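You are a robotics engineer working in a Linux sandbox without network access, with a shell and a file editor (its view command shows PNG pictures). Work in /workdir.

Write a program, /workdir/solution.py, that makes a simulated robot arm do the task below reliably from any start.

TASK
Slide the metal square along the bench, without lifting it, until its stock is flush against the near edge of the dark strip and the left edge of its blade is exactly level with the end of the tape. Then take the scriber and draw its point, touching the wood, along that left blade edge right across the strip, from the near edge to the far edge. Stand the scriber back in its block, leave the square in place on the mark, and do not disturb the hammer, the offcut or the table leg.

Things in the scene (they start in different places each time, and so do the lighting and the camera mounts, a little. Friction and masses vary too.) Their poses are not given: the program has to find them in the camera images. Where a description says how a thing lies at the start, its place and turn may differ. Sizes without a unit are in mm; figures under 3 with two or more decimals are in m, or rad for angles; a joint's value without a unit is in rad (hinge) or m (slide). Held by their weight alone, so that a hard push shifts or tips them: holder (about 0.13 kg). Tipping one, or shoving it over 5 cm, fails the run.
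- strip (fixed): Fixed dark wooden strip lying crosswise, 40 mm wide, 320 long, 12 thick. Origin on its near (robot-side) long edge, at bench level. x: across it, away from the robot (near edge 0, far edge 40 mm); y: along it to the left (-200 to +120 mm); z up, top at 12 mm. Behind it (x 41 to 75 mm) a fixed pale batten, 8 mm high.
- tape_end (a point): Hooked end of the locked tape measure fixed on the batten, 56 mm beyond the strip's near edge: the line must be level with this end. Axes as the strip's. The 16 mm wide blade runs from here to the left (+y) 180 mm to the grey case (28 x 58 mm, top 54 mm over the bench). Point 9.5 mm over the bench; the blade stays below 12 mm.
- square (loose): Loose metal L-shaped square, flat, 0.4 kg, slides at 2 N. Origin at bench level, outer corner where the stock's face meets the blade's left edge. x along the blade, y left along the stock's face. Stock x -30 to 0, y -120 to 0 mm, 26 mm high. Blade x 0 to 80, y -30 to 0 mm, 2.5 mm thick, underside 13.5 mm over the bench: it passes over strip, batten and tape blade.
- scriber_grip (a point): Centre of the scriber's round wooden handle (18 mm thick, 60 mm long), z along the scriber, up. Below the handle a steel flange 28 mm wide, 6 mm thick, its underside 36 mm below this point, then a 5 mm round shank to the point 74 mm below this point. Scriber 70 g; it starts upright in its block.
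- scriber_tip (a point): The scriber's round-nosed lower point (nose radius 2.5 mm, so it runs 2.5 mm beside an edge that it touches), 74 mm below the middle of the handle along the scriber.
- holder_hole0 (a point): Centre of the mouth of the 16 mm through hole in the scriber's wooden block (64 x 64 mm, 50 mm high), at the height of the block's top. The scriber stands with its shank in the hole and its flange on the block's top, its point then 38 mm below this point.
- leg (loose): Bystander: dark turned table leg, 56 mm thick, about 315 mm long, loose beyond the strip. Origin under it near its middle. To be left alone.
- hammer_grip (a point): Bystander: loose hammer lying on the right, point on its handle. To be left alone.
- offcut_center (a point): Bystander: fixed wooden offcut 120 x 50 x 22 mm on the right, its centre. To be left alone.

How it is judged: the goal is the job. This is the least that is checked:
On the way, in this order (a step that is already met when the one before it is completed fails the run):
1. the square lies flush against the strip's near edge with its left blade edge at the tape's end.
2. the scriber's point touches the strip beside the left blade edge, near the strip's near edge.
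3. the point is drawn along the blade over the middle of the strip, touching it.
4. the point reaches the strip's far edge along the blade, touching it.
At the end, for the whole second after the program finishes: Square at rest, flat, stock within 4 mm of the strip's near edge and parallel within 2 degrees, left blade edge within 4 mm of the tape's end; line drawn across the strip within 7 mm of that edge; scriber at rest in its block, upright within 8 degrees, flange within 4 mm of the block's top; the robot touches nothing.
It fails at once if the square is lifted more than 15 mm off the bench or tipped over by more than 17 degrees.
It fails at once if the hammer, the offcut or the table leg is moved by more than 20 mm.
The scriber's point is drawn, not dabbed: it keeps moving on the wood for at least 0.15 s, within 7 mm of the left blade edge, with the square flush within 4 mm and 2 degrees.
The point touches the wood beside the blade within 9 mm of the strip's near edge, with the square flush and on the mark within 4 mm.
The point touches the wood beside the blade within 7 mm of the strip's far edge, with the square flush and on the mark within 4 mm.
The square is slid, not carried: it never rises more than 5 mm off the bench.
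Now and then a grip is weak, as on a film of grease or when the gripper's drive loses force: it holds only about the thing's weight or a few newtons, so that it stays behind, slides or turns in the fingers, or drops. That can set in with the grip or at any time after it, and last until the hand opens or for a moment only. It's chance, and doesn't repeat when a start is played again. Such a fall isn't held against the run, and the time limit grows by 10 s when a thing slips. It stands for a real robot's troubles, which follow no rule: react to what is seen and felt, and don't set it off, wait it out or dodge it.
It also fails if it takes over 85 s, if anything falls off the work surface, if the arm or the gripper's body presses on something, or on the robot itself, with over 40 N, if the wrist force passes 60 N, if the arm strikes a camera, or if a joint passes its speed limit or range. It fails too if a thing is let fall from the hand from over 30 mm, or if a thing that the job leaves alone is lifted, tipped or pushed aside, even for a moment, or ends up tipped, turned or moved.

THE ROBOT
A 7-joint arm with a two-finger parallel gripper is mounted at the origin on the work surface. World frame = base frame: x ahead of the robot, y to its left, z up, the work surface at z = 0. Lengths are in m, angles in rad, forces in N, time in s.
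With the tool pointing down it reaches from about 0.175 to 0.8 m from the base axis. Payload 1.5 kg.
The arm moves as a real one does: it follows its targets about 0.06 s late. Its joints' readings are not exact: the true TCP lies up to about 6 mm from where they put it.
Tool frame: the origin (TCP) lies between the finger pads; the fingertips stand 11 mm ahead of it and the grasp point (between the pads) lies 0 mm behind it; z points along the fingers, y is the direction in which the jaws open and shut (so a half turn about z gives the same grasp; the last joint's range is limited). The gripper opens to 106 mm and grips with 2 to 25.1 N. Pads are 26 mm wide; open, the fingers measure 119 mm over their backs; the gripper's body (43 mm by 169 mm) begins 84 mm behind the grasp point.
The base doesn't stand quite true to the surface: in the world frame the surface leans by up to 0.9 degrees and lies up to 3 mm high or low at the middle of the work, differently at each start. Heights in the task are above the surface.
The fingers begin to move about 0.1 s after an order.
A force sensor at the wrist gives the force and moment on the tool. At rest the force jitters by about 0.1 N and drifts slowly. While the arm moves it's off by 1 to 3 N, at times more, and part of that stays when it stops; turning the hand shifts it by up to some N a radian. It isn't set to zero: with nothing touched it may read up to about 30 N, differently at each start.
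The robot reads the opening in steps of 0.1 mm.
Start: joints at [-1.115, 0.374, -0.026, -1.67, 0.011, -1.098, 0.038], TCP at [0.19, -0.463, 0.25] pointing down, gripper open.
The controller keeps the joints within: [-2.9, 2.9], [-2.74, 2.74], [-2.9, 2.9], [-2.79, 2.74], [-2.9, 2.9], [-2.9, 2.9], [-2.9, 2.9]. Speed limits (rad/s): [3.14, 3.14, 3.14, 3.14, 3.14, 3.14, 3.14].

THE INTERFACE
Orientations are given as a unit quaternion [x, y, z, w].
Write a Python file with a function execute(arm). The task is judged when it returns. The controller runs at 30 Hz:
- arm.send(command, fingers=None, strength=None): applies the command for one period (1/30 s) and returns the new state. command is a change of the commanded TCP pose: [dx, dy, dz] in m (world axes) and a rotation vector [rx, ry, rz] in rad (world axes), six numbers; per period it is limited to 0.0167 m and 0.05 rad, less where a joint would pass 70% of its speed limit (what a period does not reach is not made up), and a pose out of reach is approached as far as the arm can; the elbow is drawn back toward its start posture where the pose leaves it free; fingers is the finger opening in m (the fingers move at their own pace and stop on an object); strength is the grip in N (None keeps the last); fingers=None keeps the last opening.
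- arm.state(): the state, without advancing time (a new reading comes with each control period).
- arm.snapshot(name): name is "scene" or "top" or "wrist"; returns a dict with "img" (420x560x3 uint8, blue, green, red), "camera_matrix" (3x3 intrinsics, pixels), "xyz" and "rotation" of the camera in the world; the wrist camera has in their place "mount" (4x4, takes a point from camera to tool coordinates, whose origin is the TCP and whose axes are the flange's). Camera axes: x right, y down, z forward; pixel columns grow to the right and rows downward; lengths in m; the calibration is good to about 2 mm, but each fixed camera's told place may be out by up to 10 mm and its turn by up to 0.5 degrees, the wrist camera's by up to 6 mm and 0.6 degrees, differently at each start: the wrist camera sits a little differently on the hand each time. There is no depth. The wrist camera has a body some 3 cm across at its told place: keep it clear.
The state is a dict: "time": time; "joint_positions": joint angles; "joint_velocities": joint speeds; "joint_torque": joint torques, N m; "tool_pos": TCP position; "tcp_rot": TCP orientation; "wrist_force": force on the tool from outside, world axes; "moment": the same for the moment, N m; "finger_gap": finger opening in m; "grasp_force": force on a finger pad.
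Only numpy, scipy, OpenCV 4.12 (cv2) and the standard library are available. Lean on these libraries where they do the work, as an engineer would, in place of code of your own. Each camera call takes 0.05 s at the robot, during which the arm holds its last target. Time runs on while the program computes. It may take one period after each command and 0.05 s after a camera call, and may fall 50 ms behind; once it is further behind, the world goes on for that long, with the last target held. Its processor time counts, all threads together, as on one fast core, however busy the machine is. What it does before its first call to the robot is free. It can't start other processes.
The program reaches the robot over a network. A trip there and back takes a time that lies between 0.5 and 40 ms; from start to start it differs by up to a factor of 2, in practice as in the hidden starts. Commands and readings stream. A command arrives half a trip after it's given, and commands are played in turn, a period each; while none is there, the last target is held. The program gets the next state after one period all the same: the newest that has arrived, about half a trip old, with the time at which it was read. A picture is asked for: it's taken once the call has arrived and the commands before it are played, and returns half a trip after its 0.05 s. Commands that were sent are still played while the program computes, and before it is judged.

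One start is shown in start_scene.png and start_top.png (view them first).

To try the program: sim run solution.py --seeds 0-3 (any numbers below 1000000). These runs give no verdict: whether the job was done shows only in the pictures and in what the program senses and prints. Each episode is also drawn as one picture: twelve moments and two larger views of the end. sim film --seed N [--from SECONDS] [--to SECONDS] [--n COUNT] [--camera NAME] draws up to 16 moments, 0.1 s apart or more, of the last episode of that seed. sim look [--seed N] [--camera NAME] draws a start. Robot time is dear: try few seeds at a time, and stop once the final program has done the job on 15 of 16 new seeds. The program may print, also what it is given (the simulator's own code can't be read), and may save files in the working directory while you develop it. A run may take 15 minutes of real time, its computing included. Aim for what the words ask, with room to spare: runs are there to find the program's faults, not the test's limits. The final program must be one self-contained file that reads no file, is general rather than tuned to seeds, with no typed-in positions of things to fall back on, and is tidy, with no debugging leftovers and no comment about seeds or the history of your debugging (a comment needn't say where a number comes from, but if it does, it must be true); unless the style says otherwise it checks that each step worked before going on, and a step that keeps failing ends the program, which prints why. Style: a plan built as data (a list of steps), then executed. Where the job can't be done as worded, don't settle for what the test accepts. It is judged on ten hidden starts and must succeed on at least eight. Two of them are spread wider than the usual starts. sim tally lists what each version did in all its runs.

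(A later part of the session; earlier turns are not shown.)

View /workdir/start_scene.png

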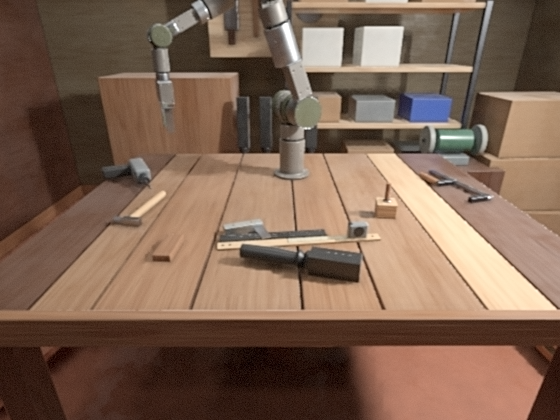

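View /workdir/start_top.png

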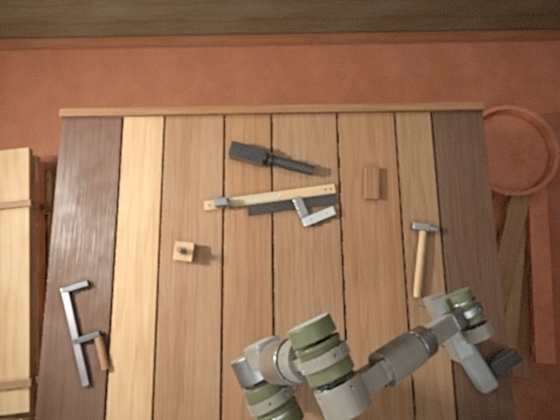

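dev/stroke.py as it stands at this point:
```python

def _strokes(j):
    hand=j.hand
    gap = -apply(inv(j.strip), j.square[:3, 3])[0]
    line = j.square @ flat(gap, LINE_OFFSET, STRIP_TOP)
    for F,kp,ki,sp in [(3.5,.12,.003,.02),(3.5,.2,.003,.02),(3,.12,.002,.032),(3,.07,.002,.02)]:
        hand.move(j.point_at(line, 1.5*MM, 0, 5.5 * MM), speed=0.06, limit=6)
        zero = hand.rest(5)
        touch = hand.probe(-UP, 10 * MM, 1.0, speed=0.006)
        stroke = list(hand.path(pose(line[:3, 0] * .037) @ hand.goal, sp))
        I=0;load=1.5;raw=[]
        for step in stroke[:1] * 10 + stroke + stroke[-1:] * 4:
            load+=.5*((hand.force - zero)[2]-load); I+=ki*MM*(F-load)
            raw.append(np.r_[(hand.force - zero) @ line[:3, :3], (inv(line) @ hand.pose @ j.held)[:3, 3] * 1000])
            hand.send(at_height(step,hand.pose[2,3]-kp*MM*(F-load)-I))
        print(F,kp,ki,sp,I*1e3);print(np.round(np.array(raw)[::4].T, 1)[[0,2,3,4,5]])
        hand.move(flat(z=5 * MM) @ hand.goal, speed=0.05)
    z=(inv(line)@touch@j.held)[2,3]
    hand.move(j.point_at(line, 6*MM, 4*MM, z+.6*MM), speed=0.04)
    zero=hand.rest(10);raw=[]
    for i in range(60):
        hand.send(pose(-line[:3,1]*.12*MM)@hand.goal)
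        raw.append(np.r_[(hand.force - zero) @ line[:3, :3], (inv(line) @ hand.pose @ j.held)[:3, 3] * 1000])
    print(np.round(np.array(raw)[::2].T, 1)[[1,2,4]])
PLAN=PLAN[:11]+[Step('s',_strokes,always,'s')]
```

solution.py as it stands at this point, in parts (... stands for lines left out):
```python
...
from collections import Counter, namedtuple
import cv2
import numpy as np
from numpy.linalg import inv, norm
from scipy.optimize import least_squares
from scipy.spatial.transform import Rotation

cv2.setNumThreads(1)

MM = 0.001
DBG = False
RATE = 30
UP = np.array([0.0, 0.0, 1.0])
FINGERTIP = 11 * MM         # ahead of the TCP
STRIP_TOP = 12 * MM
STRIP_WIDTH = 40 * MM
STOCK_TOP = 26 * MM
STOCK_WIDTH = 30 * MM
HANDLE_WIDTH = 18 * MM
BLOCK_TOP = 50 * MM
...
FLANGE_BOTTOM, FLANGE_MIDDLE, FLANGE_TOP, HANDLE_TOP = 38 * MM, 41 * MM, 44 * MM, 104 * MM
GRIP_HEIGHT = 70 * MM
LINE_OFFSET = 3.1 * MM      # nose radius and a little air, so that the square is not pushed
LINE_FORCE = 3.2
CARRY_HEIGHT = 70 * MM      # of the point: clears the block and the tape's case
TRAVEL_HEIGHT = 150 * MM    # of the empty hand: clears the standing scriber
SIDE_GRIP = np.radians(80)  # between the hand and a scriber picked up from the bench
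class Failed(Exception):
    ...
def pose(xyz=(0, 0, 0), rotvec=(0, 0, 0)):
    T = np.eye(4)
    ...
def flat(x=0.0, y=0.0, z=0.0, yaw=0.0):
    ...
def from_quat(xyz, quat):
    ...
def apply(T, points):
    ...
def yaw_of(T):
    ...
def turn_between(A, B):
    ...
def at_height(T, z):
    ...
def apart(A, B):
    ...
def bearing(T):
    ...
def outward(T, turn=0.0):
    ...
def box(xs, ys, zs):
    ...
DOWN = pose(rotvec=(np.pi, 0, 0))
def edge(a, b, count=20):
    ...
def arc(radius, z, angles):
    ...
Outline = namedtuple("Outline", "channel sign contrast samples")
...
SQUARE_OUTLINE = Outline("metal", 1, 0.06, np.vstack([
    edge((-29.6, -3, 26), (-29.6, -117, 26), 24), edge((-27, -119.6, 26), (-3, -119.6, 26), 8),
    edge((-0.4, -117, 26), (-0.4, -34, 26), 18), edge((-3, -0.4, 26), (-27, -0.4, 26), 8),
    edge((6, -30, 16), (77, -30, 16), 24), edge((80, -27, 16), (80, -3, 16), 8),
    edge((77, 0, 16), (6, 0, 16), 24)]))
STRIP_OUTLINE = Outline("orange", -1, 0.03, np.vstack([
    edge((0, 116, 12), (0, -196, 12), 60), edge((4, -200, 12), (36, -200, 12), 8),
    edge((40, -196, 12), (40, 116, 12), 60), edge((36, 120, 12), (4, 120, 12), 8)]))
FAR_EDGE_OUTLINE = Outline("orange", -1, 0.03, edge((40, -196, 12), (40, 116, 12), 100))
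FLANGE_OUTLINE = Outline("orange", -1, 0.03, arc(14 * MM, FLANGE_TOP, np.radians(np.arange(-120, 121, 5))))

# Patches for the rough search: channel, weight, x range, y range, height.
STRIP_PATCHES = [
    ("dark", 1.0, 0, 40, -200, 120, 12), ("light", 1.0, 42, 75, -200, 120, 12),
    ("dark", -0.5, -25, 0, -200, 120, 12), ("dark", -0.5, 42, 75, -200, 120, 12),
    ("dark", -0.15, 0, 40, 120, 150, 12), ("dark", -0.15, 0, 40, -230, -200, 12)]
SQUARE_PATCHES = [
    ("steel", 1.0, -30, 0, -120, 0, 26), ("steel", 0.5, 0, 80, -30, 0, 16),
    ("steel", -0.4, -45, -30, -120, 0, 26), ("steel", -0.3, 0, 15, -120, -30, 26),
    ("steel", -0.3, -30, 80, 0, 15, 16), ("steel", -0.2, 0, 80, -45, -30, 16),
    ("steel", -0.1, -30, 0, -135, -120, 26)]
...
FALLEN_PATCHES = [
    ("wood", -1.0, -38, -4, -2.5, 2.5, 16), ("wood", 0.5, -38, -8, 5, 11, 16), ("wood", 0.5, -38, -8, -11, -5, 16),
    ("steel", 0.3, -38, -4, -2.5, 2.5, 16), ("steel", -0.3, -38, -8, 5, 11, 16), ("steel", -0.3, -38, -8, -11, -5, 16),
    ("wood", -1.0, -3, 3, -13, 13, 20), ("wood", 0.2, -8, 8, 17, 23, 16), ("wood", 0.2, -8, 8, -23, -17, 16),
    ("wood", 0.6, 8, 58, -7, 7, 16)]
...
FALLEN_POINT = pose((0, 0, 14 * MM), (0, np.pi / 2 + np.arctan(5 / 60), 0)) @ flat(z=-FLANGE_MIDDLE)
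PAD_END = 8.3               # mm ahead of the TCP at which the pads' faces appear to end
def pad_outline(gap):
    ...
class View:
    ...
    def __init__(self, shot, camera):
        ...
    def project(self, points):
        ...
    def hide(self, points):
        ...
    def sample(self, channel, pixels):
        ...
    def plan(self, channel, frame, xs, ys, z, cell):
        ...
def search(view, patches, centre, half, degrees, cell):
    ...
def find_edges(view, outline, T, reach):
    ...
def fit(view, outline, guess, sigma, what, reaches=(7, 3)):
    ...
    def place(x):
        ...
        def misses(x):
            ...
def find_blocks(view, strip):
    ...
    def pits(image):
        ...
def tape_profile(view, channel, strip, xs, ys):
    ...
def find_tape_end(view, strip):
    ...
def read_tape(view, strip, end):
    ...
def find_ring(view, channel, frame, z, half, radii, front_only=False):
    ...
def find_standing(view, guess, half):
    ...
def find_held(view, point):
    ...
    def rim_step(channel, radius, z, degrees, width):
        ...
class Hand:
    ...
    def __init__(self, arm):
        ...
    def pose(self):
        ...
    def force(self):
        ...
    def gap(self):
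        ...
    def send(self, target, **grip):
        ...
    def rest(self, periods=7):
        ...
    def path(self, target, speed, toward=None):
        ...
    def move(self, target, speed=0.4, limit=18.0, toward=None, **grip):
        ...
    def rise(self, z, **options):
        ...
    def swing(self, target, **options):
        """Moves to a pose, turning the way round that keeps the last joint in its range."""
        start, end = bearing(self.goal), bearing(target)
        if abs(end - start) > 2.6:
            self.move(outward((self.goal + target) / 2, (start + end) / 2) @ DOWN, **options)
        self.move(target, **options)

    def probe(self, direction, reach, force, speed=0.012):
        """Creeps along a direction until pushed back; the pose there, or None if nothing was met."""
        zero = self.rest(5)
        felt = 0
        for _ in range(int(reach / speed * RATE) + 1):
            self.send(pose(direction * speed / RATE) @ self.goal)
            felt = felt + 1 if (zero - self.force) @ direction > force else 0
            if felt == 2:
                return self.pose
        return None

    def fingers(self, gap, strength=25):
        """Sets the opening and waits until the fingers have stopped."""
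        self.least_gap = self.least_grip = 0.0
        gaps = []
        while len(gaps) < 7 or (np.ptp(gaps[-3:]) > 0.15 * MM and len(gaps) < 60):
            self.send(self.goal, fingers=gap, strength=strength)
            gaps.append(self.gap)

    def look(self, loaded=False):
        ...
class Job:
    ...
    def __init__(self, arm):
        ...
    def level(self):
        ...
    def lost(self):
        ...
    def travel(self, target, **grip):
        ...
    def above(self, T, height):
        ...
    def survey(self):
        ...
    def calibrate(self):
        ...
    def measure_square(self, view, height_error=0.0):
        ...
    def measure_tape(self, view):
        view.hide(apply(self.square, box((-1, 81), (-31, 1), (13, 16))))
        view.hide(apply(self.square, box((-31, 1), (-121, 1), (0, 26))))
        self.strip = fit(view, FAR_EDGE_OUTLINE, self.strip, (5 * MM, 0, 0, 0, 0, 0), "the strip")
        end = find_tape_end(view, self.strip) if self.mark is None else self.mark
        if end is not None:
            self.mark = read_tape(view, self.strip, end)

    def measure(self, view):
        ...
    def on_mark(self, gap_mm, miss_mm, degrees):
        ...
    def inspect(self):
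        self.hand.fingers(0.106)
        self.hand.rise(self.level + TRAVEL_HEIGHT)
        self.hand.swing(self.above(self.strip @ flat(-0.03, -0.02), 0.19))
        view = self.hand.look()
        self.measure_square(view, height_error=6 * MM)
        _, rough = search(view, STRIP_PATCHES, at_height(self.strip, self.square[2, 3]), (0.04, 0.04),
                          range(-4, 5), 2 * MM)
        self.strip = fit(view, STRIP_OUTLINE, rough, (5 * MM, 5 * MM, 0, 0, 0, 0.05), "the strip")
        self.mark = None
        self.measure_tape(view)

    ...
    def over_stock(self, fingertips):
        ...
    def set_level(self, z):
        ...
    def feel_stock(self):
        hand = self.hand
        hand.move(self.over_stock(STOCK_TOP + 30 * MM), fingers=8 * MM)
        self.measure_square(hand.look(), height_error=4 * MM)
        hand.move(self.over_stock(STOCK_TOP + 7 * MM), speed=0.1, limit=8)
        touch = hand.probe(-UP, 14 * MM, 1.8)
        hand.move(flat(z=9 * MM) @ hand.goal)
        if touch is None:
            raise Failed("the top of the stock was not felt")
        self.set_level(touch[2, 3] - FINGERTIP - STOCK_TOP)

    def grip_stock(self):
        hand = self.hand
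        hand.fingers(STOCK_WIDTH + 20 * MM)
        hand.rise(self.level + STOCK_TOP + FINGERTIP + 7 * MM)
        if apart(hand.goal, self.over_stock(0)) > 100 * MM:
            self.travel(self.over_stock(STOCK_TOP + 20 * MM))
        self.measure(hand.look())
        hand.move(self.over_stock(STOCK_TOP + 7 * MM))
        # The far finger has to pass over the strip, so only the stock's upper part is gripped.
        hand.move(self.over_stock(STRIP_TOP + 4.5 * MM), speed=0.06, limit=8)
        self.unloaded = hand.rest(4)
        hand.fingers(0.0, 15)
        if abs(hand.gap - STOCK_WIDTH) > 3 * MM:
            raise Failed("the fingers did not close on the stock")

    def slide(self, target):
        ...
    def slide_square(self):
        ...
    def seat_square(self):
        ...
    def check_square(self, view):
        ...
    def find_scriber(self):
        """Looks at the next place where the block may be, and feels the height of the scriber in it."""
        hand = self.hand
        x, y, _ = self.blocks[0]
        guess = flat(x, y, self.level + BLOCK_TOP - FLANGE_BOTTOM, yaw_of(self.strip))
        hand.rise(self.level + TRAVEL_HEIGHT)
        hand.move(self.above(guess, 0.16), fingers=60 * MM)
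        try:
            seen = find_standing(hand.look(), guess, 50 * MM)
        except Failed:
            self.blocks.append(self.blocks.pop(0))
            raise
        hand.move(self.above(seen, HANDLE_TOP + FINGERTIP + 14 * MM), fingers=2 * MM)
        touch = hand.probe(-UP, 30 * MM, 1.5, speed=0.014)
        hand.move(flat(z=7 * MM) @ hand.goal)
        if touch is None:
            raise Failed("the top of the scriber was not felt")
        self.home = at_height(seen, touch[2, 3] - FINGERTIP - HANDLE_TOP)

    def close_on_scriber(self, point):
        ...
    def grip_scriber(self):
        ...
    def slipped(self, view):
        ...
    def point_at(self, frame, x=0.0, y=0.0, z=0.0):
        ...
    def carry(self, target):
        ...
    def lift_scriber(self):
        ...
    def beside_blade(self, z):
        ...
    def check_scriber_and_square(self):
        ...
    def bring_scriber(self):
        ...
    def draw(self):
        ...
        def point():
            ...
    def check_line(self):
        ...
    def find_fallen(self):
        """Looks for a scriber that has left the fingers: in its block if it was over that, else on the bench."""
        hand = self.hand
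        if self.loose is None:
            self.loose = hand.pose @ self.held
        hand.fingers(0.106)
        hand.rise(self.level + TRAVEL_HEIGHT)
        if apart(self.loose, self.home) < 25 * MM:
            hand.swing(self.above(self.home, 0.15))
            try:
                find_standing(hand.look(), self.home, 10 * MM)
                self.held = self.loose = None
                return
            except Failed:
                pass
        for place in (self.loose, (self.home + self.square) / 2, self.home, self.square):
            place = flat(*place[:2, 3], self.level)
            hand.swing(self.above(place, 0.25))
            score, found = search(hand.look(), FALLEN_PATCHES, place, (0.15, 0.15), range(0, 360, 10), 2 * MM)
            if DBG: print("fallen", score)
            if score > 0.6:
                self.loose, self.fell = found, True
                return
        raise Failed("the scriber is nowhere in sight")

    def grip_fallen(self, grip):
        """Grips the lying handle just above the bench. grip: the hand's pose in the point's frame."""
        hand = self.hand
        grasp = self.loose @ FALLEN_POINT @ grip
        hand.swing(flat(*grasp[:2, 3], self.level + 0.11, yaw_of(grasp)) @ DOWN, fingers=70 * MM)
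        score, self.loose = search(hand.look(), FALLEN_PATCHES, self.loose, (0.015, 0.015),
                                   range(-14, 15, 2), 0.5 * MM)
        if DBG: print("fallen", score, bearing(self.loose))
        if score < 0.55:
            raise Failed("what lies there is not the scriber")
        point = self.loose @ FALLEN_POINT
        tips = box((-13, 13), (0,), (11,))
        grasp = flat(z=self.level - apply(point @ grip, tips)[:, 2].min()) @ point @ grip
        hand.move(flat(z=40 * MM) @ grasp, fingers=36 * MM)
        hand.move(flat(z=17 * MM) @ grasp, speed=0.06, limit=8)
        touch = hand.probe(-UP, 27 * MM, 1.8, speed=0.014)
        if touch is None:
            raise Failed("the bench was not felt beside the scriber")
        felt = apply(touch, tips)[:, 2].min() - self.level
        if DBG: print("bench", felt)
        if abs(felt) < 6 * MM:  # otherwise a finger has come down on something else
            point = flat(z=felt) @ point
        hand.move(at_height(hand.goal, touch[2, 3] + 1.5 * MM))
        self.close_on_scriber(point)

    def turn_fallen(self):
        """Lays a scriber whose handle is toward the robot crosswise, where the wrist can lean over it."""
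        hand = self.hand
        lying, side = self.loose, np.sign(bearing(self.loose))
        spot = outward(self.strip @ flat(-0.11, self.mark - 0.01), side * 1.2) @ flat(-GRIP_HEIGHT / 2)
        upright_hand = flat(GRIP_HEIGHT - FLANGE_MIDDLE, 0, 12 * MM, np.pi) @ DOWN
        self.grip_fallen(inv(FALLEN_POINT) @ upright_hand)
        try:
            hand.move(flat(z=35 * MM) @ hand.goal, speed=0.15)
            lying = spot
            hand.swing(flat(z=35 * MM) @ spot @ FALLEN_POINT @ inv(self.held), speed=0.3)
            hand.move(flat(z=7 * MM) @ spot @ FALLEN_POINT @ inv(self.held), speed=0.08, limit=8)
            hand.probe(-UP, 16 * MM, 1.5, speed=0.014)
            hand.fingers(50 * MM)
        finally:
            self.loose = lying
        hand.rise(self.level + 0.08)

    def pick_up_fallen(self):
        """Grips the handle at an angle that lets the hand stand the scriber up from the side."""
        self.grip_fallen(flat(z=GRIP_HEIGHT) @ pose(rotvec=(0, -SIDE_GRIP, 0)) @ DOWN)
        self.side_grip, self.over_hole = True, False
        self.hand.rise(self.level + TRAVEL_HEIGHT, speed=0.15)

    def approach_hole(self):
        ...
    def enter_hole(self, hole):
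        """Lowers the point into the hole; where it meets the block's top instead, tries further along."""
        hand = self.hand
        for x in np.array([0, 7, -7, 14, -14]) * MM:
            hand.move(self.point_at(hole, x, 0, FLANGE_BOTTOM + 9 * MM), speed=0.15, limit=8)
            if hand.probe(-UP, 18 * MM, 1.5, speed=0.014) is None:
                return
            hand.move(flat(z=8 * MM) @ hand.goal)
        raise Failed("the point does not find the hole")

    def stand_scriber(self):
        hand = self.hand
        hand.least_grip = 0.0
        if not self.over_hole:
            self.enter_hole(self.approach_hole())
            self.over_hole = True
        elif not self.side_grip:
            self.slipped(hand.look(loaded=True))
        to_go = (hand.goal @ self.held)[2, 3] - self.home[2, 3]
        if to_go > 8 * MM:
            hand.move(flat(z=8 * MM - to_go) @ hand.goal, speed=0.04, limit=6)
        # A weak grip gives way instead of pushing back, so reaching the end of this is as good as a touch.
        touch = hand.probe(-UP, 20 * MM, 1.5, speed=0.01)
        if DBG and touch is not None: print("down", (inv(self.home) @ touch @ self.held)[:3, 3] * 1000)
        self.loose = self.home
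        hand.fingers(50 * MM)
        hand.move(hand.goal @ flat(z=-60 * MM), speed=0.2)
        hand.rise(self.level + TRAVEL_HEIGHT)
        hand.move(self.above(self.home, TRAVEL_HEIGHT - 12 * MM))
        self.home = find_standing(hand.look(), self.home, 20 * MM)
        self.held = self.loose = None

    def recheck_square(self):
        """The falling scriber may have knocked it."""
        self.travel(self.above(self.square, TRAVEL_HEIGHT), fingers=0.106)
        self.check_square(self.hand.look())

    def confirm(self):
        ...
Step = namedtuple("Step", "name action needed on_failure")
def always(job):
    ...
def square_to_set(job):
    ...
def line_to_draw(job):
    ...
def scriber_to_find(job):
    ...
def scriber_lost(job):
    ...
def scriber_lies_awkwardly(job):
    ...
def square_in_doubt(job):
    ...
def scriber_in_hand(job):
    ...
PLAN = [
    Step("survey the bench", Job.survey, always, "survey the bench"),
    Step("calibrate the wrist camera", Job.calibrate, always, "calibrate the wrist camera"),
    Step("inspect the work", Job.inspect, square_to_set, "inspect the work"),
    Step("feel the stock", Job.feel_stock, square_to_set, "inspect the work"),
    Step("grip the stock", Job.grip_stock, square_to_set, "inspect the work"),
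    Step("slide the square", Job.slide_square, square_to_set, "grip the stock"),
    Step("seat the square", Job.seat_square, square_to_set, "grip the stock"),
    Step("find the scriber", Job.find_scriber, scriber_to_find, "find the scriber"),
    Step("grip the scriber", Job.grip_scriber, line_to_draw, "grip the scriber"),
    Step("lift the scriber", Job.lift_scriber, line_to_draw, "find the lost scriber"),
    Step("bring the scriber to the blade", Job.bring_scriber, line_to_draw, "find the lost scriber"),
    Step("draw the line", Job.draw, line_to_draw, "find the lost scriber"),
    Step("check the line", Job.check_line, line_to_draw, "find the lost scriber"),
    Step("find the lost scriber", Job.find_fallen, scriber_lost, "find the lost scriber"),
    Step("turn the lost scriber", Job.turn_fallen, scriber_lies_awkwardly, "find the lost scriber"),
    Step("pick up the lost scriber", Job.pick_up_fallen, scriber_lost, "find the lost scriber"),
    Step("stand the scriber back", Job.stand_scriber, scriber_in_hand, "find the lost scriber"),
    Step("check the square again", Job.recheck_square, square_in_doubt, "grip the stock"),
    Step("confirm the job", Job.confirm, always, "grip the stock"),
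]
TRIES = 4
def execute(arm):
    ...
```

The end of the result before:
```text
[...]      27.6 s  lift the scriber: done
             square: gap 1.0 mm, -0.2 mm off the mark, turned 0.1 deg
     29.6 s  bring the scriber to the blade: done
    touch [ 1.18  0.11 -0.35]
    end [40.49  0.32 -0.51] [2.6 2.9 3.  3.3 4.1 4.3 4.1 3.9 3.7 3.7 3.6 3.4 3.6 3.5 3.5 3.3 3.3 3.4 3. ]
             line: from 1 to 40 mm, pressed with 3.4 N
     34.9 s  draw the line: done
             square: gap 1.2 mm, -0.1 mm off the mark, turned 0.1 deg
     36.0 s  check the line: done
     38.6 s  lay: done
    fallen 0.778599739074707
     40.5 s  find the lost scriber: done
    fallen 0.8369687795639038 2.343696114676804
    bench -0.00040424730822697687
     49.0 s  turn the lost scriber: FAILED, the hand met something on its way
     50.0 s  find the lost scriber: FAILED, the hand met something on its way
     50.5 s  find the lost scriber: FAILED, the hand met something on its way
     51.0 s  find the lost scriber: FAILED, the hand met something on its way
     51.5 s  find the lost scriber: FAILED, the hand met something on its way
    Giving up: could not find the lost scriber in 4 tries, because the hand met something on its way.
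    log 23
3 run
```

```bash
cd /workdir; sim film --seed 18 --from 44 --to 50 --n 12 --camera wrist; cd dev; python3 - <<'E'
import pickle,numpy as np
np.set_printoptions(precision=2,suppress=True,linewidth=200)
for k,a,b in ((23,45,50),(22,0,0)):
  o=pickle.load(open('logs/%03d.pkl'%k,'rb'));f0=o['log'][0][0]['wrist_force']
  P=np.cumsum([c[:3] for s,c,f,g in o['log']],0)+o['log'][0][0]['tool_pos']
  for i,((s,c,f,g),p) in enumerate(zip(o['log'],P)):
    if (a<s['time']<b and i%4==0) or (k==22 and np.linalg.norm(s['wrist_force']-f0)>11): print(round(s['time'],2),s['joint_positions'],(s['tool_pos']*1e3).round(1),((s['tool_pos']-p)*1e3).round(),(s['wrist_force']-f0).round(1),round(s['finger_gap']*1e3,1))
E
```

View /workdir/pics/part_0_18.png

```text
picture: /workdir/pics/part_1_18.png
45.08 [ 0.53  0.62 -0.1  -2.15  0.16 -0.38  0.76] [358.9 150.4  22. ] [-1. -5. -8.] [-0.1 -1.3 -1.4] 17.5
45.21 [ 0.54  0.58 -0.11 -2.15  0.15 -0.42  0.77] [360.3 151.1  39.9] [-0. -4. -2.] [ 0.5 -1.2  0.1] 17.5
45.34 [ 0.55  0.56 -0.12 -2.14  0.15 -0.44  0.77] [361.2 151.6  46.7] [ 0. -2.  4.] [ 0.2 -0.8  0.2] 17.5
45.48 [ 0.55  0.57 -0.12 -2.14  0.16 -0.44  0.79] [360.9 148.8  45.7] [-1.  0.  3.] [ 0.1 -0.2 -0.7] 17.5
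45.61 [ 0.54  0.57 -0.14 -2.14  0.18 -0.44  0.83] [362.8 141.4  45.4] [-1.  2.  3.] [ 0.2 -1.  -0.9] 17.5
45.74 [ 0.53  0.58 -0.17 -2.13  0.21 -0.45  0.89] [365.2 131.4  45.4] [-2.  3.  3.] [-0.1 -0.  -0.5] 17.5
45.88 [ 0.52  0.59 -0.19 -2.13  0.25 -0.45  0.97] [368.2 119.2  45.4] [-2.  4.  3.] [-0.7 -1.  -0.9] 17.5
46.01 [ 0.51  0.6  -0.23 -2.12  0.29 -0.46  1.05] [371.6 105.5  45.3] [-2.  5.  2.] [ 0.5 -0.6 -0.8] 17.5
46.14 [ 0.49  0.61 -0.26 -2.11  0.33 -0.47  1.14] [375.2  91.   45.3] [-2.  5.  2.] [ 0.5 -0.6 -1. ] 17.5
46.27 [ 0.47  0.62 -0.29 -2.09  0.37 -0.48  1.24] [378.7  76.6  45.2] [-2.  4.  2.] [ 0.1 -0.7 -0. ] 17.5
46.41 [ 0.46  0.63 -0.32 -2.08  0.4  -0.49  1.33] [382.   63.1  45.2] [-2.  3.  2.] [ 0.6  0.2 -1.3] 17.5
46.54 [ 0.44  0.64 -0.34 -2.07  0.43 -0.5   1.41] [384.9  51.1  45.1] [-1.  2.  2.] [-0.3  0.6 -0.7] 17.5
46.67 [ 0.42  0.65 -0.35 -2.07  0.45 -0.5   1.48] [387.3  41.5  45.1] [-1.  0.  2.] [ 0.5 -0.1  0.2] 17.5
46.81 [ 0.41  0.65 -0.36 -2.06  0.45 -0.51  1.53] [388.9  35.   45.1] [-1. -2.  2.] [ 0.8  0.2 -0.3] 17.5
46.94 [ 0.4   0.65 -0.35 -2.06  0.45 -0.51  1.56] [389.4  31.8  44.9] [-0. -4.  3.] [ 0.3 -0.1 -0.5] 17.5
47.08 [ 0.39  0.65 -0.34 -2.07  0.44 -0.49  1.57] [391.4  33.   42. ] [ 2. -3.  8.] [0.8 0.6 0. ] 17.5
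47.21 [ 0.37  0.66 -0.31 -2.07  0.44 -0.46  1.57] [390.4  32.8  32.1] [ 1. -3.  8.] [ 0.1  0.4 -0.3] 17.5
47.34 [ 0.35  0.68 -0.28 -2.08  0.44 -0.44  1.57] [389.8  32.4  21.8] [ 0. -4.  6.] [-0.   0.9 -0.2] 17.5
47.48 [ 0.34  0.69 -0.27 -2.09  0.43 -0.42  1.58] [389.5  32.2  16.9] [-0. -4.  2.] [ 0.3  0.2 -0.8] 17.5
47.61 [ 0.33  0.68 -0.26 -2.09  0.42 -0.42  1.59] [389.6  32.2  16.9] [ 0. -4.  2.] [ 0.6  0.2 -0.3] 17.5
47.74 [ 0.33  0.68 -0.25 -2.09  0.41 -0.41  1.6 ] [389.9  32.5  16. ] [ 0. -4.  3.] [ 0.6  0.3 -0.3] 17.5
47.88 [ 0.32  0.68 -0.24 -2.1   0.4  -0.4   1.6 ] [390.2  32.6  14.6] [ 1. -3.  4.] [ 0.6  0.3 -0.1] 17.5
48.01 [ 0.31  0.68 -0.23 -2.1   0.39 -0.4   1.61] [390.1  32.5  12.7] [ 1. -4.  4.] [ 0.5  0.2 -0.3] 17.5
48.14 [ 0.31  0.69 -0.22 -2.1   0.38 -0.39  1.62] [390.   32.5  10.6] [ 0. -4.  4.] [ 0.2 -0.1 -0.4] 17.5
48.27 [ 0.3   0.69 -0.22 -2.11  0.38 -0.39  1.63] [389.9  32.4   9.5] [ 0. -4.  4.] [-1.   1.3 10.7] 17.5
48.41 [ 0.3   0.69 -0.21 -2.11  0.37 -0.38  1.63] [389.7  32.5   8.9] [ 0. -4.  3.] [-5.3  2.  16.6] 21.0
48.54 [ 0.3   0.68 -0.2  -2.12  0.36 -0.4   1.64] [378.7  35.6   9.4] [-11.  -0.   4.] [-16.9   9.9  40.3] 44.8
48.67 [ 0.29  0.68 -0.2  -2.12  0.36 -0.4   1.65] [376.5  36.1   9.6] [-13.   0.   4.] [-18.2  10.   42.7] 49.4
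48.81 [ 0.29  0.68 -0.19 -2.12  0.35 -0.4   1.66] [376.4  36.2   9.6] [-13.   0.   3.] [-18.    9.9  42.7] 49.7
48.94 [ 0.29  0.67 -0.19 -2.12  0.33 -0.39  1.67] [384.1  33.7  11.5] [-5. -2. -0.] [-1.4 -0.5 -0.7] 49.9
49.08 [ 0.28  0.68 -0.19 -2.12  0.33 -0.37  1.67] [390.3  32.9   9.5] [ 1. -3.  4.] [ 1.4  0.5 -2.2] 50.0
49.21 [ 0.28  0.68 -0.18 -2.12  0.32 -0.37  1.68] [393.5  32.1   9. ] [ 4. -4.  3.] [ 4.4  0.6 16.4] 53.6
49.34 [ 0.27  0.68 -0.18 -2.11  0.31 -0.36  1.68] [399.7  30.3   9.5] [10. -6.  4.] [ 6.5  4.6 57.3] 79.5
49.48 [ 0.27  0.68 -0.18 -2.11  0.31 -0.36  1.69] [399.4  30.3   9.9] [10. -6.  4.] [ 7.6 -0.9  9.1] 103.0
49.61 [ 0.27  0.67 -0.17 -2.11  0.3  -0.35  1.7 ] [400.7  30.1  10.1] [11. -6.  5.] [ 8.6 -2.2 13.8] 105.7
49.74 [ 0.26  0.67 -0.17 -2.11  0.29 -0.35  1.7 ] [400.8  30.   10.1] [11. -6.  4.] [ 8.7 -2.2 13.6] 105.9
49.88 [ 0.27  0.67 -0.17 -2.13  0.29 -0.38  1.71] [385.9  32.2  10.8] [ -4.  -4. -12.] [-3.4  1.1 -2.8] 106.0
6.42 [-0.2   0.55  0.09 -2.17 -0.12 -0.42 -1.34] [402.  -76.1  38.3] [-1. -0.  1.] [-1.4  4.  13.7] 8.0
6.45 [-0.2   0.55  0.09 -2.17 -0.11 -0.42 -1.34] [402.  -76.1  38.3] [-1. -0. -1.] [-1.8  4.3 16. ] 8.0
6.48 [-0.2   0.55  0.09 -2.17 -0.11 -0.42 -1.35] [402.  -76.1  38.3] [-1. -0. -3.] [-1.5  3.5 12.4] 8.0
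39.38 [ 0.6   0.61 -0.1  -2.26  0.22 -0.27  0.69] [313.7 151.3  11.8] [-1. -0.  2.] [-0.6  1.5 12.8] 36.0
39.42 [ 0.6   0.61 -0.1  -2.26  0.22 -0.27  0.69] [313.7 151.3  11.7] [-1. -0.  2.] [-1.3  1.7 20.6] 36.0
39.45 [ 0.6   0.61 -0.1  -2.26  0.22 -0.27  0.69] [313.7 151.3  11.7] [-1. -0.  1.] [-2.   2.3 23.9] 36.0
39.48 [ 0.6   0.61 -0.1  -2.26  0.22 -0.28  0.69] [313.7 151.3  11.7] [-1. -0. -0.] [-1.8  2.  23.9] 36.0
39.52 [ 0.6   0.61 -0.1  -2.26  0.22 -0.27  0.69] [313.7 151.3  11.7] [-1. -0. -1.] [-1.3  1.3 17.6] 36.0
43.42 [ 0.32  0.65 -0.23 -2.2   0.44 -0.34  1.56] [353.3  32.4  12.9] [-1. -0.  1.] [-2.2  2.  13. ] 17.5
43.45 [ 0.32  0.65 -0.23 -2.2   0.44 -0.34  1.56] [353.3  32.4  12.9] [-1. -0.  1.] [-2.7  2.5 15.8] 17.5
43.48 [ 0.32  0.65 -0.23 -2.2   0.43 -0.34  1.57] [353.3  32.4  12.9] [-1. -0.  1.] [-2.5  2.6 18.2] 17.5
43.68 [ 0.32  0.65 -0.22 -2.2   0.42 -0.32  1.58] [357.9  31.7  12.5] [ 4. -1.  1.] [ 0.9  2.6 15.9] 47.0
51.1 [ 0.46  0.68 -0.18 -2.21 -0.26 -0.41 -0.75] [351.6  24.9  14.5] [-1. -1.  0.] [-0.7  5.2 14.1] 36.0
51.13 [ 0.46  0.68 -0.18 -2.21 -0.26 -0.41 -0.75] [351.6  25.   14.5] [-1. -1. -1.] [-1.1  4.9 13.2] 36.0
```

```text
The path /workdir/pics/part_0_18.png does not exist. Please provide a valid path.
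```

```bash
cd /workdir; python3 - <<'E'
s=open('solution.py').read()
def rep(a,b,n=1):
    global s
    assert s.count(a)==n,(s.count(a),a)
    s=s.replace(a,b)
def between(a,b,new):
    global s
    i=s.index(a);j=s.index(b,i)
    s=s[:i]+new+s[j:]
between("    def probe(","    def fingers(",'''    def probe(self, direction, reach, force, speed=0.012, back=None):
        """Creeps along a direction until pushed back, then stands `back` from the contact if that is given.

        Returns the pose at the contact, or None if nothing was met.
        """
        zero, felt = self.rest(5), 0
        for _ in range(int(reach / speed * RATE) + 1):
            self.send(pose(direction * speed / RATE) @ self.goal)
            push = (zero - self.force) @ direction
            felt = felt + 1 if push > force else 0
            if felt == 2 or push > force + 2:
                touch = self.pose
                if back is not None:
                    overrun = (self.goal[:3, 3] - touch[:3, 3]) @ direction
                    self.send(pose(-overrun * direction) @ self.goal)
                    self.move(pose(-back * direction) @ self.goal, limit=np.inf)
                return touch
        return None

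''')
rep('''        touch = hand.probe(-UP, 14 * MM, 1.8)
        hand.move(flat(z=9 * MM) @ hand.goal)
''','''        touch = hand.probe(-UP, 14 * MM, 1.8, speed=0.01, back=8 * MM)
''')
rep('''        touch = hand.probe(-UP, 30 * MM, 1.5, speed=0.014)
        hand.move(flat(z=7 * MM) @ hand.goal)
''','''        touch = hand.probe(-UP, 30 * MM, 1.5, speed=0.014, back=7 * MM)
''')
rep('''        touch = hand.probe(-UP, 27 * MM, 1.8, speed=0.014)''','''        touch = hand.probe(-UP, 27 * MM, 1.8, back=2 * MM)''')
rep('''        hand.move(at_height(hand.goal, touch[2, 3] + 1.5 * MM))
''','''        hand.rest(4)
''')
rep('''            if hand.probe(-UP, 18 * MM, 1.5, speed=0.014) is None:
                return
            hand.move(flat(z=8 * MM) @ hand.goal)
''','''            if hand.probe(-UP, 18 * MM, 1.5, speed=0.014, back=7 * MM) is None:
                return
''')
rep("touch = hand.probe(-UP, 20 * MM, 1.5, speed=0.01)","touch = hand.probe(-UP, np.clip(to_go, 0, 8 * MM) + 8 * MM, 1.5, speed=0.01, back=0.3 * MM)")
between("    def turn_fallen","    def pick_up_fallen",'''    def let_go(self, gap):
        """Opens the fingers, after lowering a lying scriber that is still between them onto the bench."""
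        hand = self.hand
        if abs(hand.gap - HANDLE_WIDTH) < 3 * MM:
            hand.least_gap = hand.least_grip = 0.0
            hand.probe(-UP, 50 * MM, 1.5, back=2.5 * MM)
            hand.rest(4)
        hand.fingers(gap)

    def turn_fallen(self):
        """Lays a scriber whose handle is toward the robot crosswise, where the wrist can lean over it."""
        hand = self.hand
        side = np.sign(bearing(self.loose))
        spot = outward(self.strip @ flat(-0.11, self.mark - 0.01), side * 1.2) @ flat(-GRIP_HEIGHT / 2)
        self.grip_fallen(inv(FALLEN_POINT) @ flat(GRIP_HEIGHT - FLANGE_MIDDLE, 0, 12 * MM, np.pi) @ DOWN)
        self.loose, hand.least_grip = spot, 0.0
        over_spot = spot @ FALLEN_POINT @ inv(self.held)
        hand.move(flat(z=35 * MM) @ hand.goal, speed=0.15)
        hand.swing(flat(z=35 * MM) @ over_spot, speed=0.3)
        hand.move(flat(z=7 * MM) @ over_spot, speed=0.08, limit=8)
        self.let_go(40 * MM)
        hand.rise(self.level + 0.08)

''')
rep('''        hand.fingers(0.106)
        hand.rise(self.level + TRAVEL_HEIGHT)
        if apart''','''        self.let_go(max(hand.gap, 36 * MM))
        hand.rise(self.level + TRAVEL_HEIGHT)
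        if apart''')
rep("hand.swing(self.above(self.home, 0.15))","hand.swing(self.above(self.home, 0.15), fingers=OPEN)")
rep("hand.swing(self.above(place, 0.25))","hand.swing(self.above(place, 0.25), fingers=OPEN)")
rep('''        self.hand.fingers(0.106)
        self.hand.rise(self.level + TRAVEL_HEIGHT)
        self.hand.swing(self.above(self.strip @ flat(-0.03, -0.02), 0.19))''','''        self.hand.fingers(max(self.hand.gap, STOCK_WIDTH + 15 * MM))
        self.hand.rise(self.level + TRAVEL_HEIGHT)
        self.hand.swing(self.above(self.strip @ flat(-0.03, -0.02), 0.19), fingers=OPEN)''')
rep("fingers=0.106","fingers=OPEN")
rep("FINGERTIP = 11","OPEN = 106 * MM\nFINGERTIP = 11")
rep('''        self.strip = fit(view, FAR_EDGE_OUTLINE, self.strip, (5 * MM, 0, 0, 0, 0, 0), "the strip")
''','''        # The strip's turn is best known from the first, wide view: only its distance beside the square is renewed.
        seen = fit(view, FAR_EDGE_OUTLINE, self.strip, (5 * MM, 0, 0, 0, 0, 0.01), "the strip")
        along = (inv(self.strip) @ self.square)[1, 3] - 30 * MM
        self.strip = self.strip @ flat(apply(inv(self.strip) @ seen, (0, along, 0))[0])
''')
rep("np.arange(-120, 121, 5)","np.arange(-110, 111, 5)")
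open('solution.py','w').write(s)
E
cat > dev/hide.py <<'E'

# development only: first parks the square with its blade over the tape's end, then forgets the mark
def _park(j):
    j.measure(j.hand.look(loaded=True)); j.slide(j.strip@flat(-.004,j.mark+.015)); print('true mark',j.mark)
PLAN[5:5]=[Step('park',_park,always,'park')]+[s._replace(name=s.name+'2') for s in PLAN[2:5]]
E
cat solution.py dev/lay.py dev/rec.py > dev/run.py; sim run dev/run.py --seeds 18-19 | grep -v -e '^    flange' -e drawn, -e held;  (cat solution.py dev/hide.py; echo "PLAN=PLAN[:11]"; cat dev/rec.py) > dev/run.py; sim run dev/run.py --seeds 20
```

```text
seed 18: ran (66.88 s, 0.1 s of it while the program computed)
  peaks (forces smoothed over 0.04 s; joint_speed as a share of its limit): {'wrist_N': 10.43, 'joint_speed': 0.56}
  printed:
      0.0 s  survey the bench: done
      0.4 s  calibrate the wrist camera: done
      3.1 s  inspect the work: done
      6.7 s  feel the stock: done
      8.6 s  grip the stock: done
             square: gap 1.9 mm, -0.1 mm off the mark, turned 0.1 deg
     10.2 s  slide the square: done
             square: gap 0.0 mm, 0.0 mm off the mark, turned -0.0 deg
     12.5 s  seat the square: done
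     17.2 s  find the scriber: done
     20.1 s  grip the scriber: done
     21.3 s  lift the scriber: done
             square: gap 1.0 mm, -0.2 mm off the mark, turned 0.1 deg
     23.3 s  bring the scriber to the blade: done
    touch [ 1.2   0.08 -0.38]
    end [39.88  0.22 -0.48] [2.8 3.1 3.4 3.6 4.3 4.2 4.2 4.2 4.  3.8 3.8 3.5 3.7 3.5 3.4 3.8 3.2 3.3 3.2]
             line: from 1 to 40 mm, pressed with 3.6 N
     28.5 s  draw the line: done
             square: gap 1.1 mm, -0.1 mm off the mark, turned 0.1 deg
     29.6 s  check the line: done
     32.2 s  lay: done
    fallen 0.7791060209274292
     33.7 s  find the lost scriber: done
    fallen 0.8390594720840454 2.46206350987696
    bench -0.0003965465611289274
     43.4 s  turn the lost scriber: done
    fallen 0.771479606628418 1.297782539712247
    bench -0.0006983739321769662
     51.0 s  pick up the lost scriber: FAILED, the grip has gone weak
    hole 0.43530339002609253 [3.  1.5 0. ]
    down [ 3.44 -1.76 -0.4 ]
     63.7 s  stand the scriber back: done
             square: gap 1.3 mm, -0.2 mm off the mark, turned 0.0 deg
     65.5 s  check the square again: done
     65.5 s  confirm the job: done
    The job is done.
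    log 24
seed 19: ran (69.93 s, 0.08 s of it while the program computed)
  peaks (forces smoothed over 0.04 s; joint_speed as a share of its limit): {'wrist_N': 10.42, 'joint_speed': 0.55}
  printed:
      0.0 s  survey the bench: done
      0.4 s  calibrate the wrist camera: done
      3.2 s  inspect the work: done
      7.2 s  feel the stock: done
      9.2 s  grip the stock: done
             square: gap 1.6 mm, 1.2 mm off the mark, turned 0.1 deg
             square: gap 2.8 mm, 0.5 mm off the mark, turned -0.1 deg
     11.5 s  slide the square: done
             square: gap -0.1 mm, 0.9 mm off the mark, turned -0.1 deg
     13.8 s  seat the square: done
     18.4 s  find the scriber: done
     21.2 s  grip the scriber: done
     22.4 s  lift the scriber: done
             square: gap 0.6 mm, 1.0 mm off the mark, turned -0.1 deg
     24.8 s  bring the scriber to the blade: done
    touch [ 1.25  0.04 -0.19]
    end [39.32  0.25 -0.67] [2.8 3.  2.9 3.3 3.8 4.3 3.9 3.8 3.9 3.9 3.6 3.8 3.9 3.6 3.7 3.7 3.6 3.5 2.5]
             line: from 1 to 39 mm, pressed with 3.7 N
     29.9 s  draw the line: done
             square: gap 0.5 mm, 1.2 mm off the mark, turned -0.0 deg
     31.0 s  check the line: done
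     33.7 s  lay: done
    fallen 0.7762106657028198
     35.2 s  find the lost scriber: done
    fallen 0.8030848503112793 2.697378266174196
    bench 0.0008662779531723938
     44.9 s  turn the lost scriber: done
    fallen 0.7278907895088196 1.2775523389699135
    bench -0.0001332249243641715
     53.9 s  pick up the lost scriber: done
    hole 0.27986741065979004 [3. 1. 0.]
    down [ 3.3  -1.77 -0.46]
     66.7 s  stand the scriber back: done
             square: gap 0.8 mm, 1.1 mm off the mark, turned -0.0 deg
     68.5 s  check the square again: done
     68.5 s  confirm the job: done
    The job is done.
    log 25
2 run
seed 20: ran (25.42 s)
  peaks (forces smoothed over 0.04 s; joint_speed as a share of its limit): {'wrist_N': 8.81, 'joint_speed': 0.41}
  printed:
      0.0 s  survey the bench: done
      0.4 s  calibrate the wrist camera: done
      3.2 s  inspect the work: done
      7.1 s  feel the stock: done
      9.1 s  grip the stock: done
    true mark -0.06340389327103478
      9.7 s  park: done
     13.0 s  inspect the work2: done
     16.8 s  feel the stock2: done
     18.8 s  grip the stock2: done
             square: gap 0.8 mm, -20.6 mm off the mark, turned -0.1 deg
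             square: gap 2.0 mm, 1.5 mm off the mark, turned 0.2 deg
             square: gap 3.3 mm, 0.1 mm off the mark, turned 0.0 deg
     21.7 s  slide the square: done
             square: gap -0.3 mm, -0.2 mm off the mark, turned 0.2 deg
     24.1 s  seat the square: done
    The job is done.
    log 26
seed 20 drawn, picture: /workdir/pics/film_35_20.png
1 run
```

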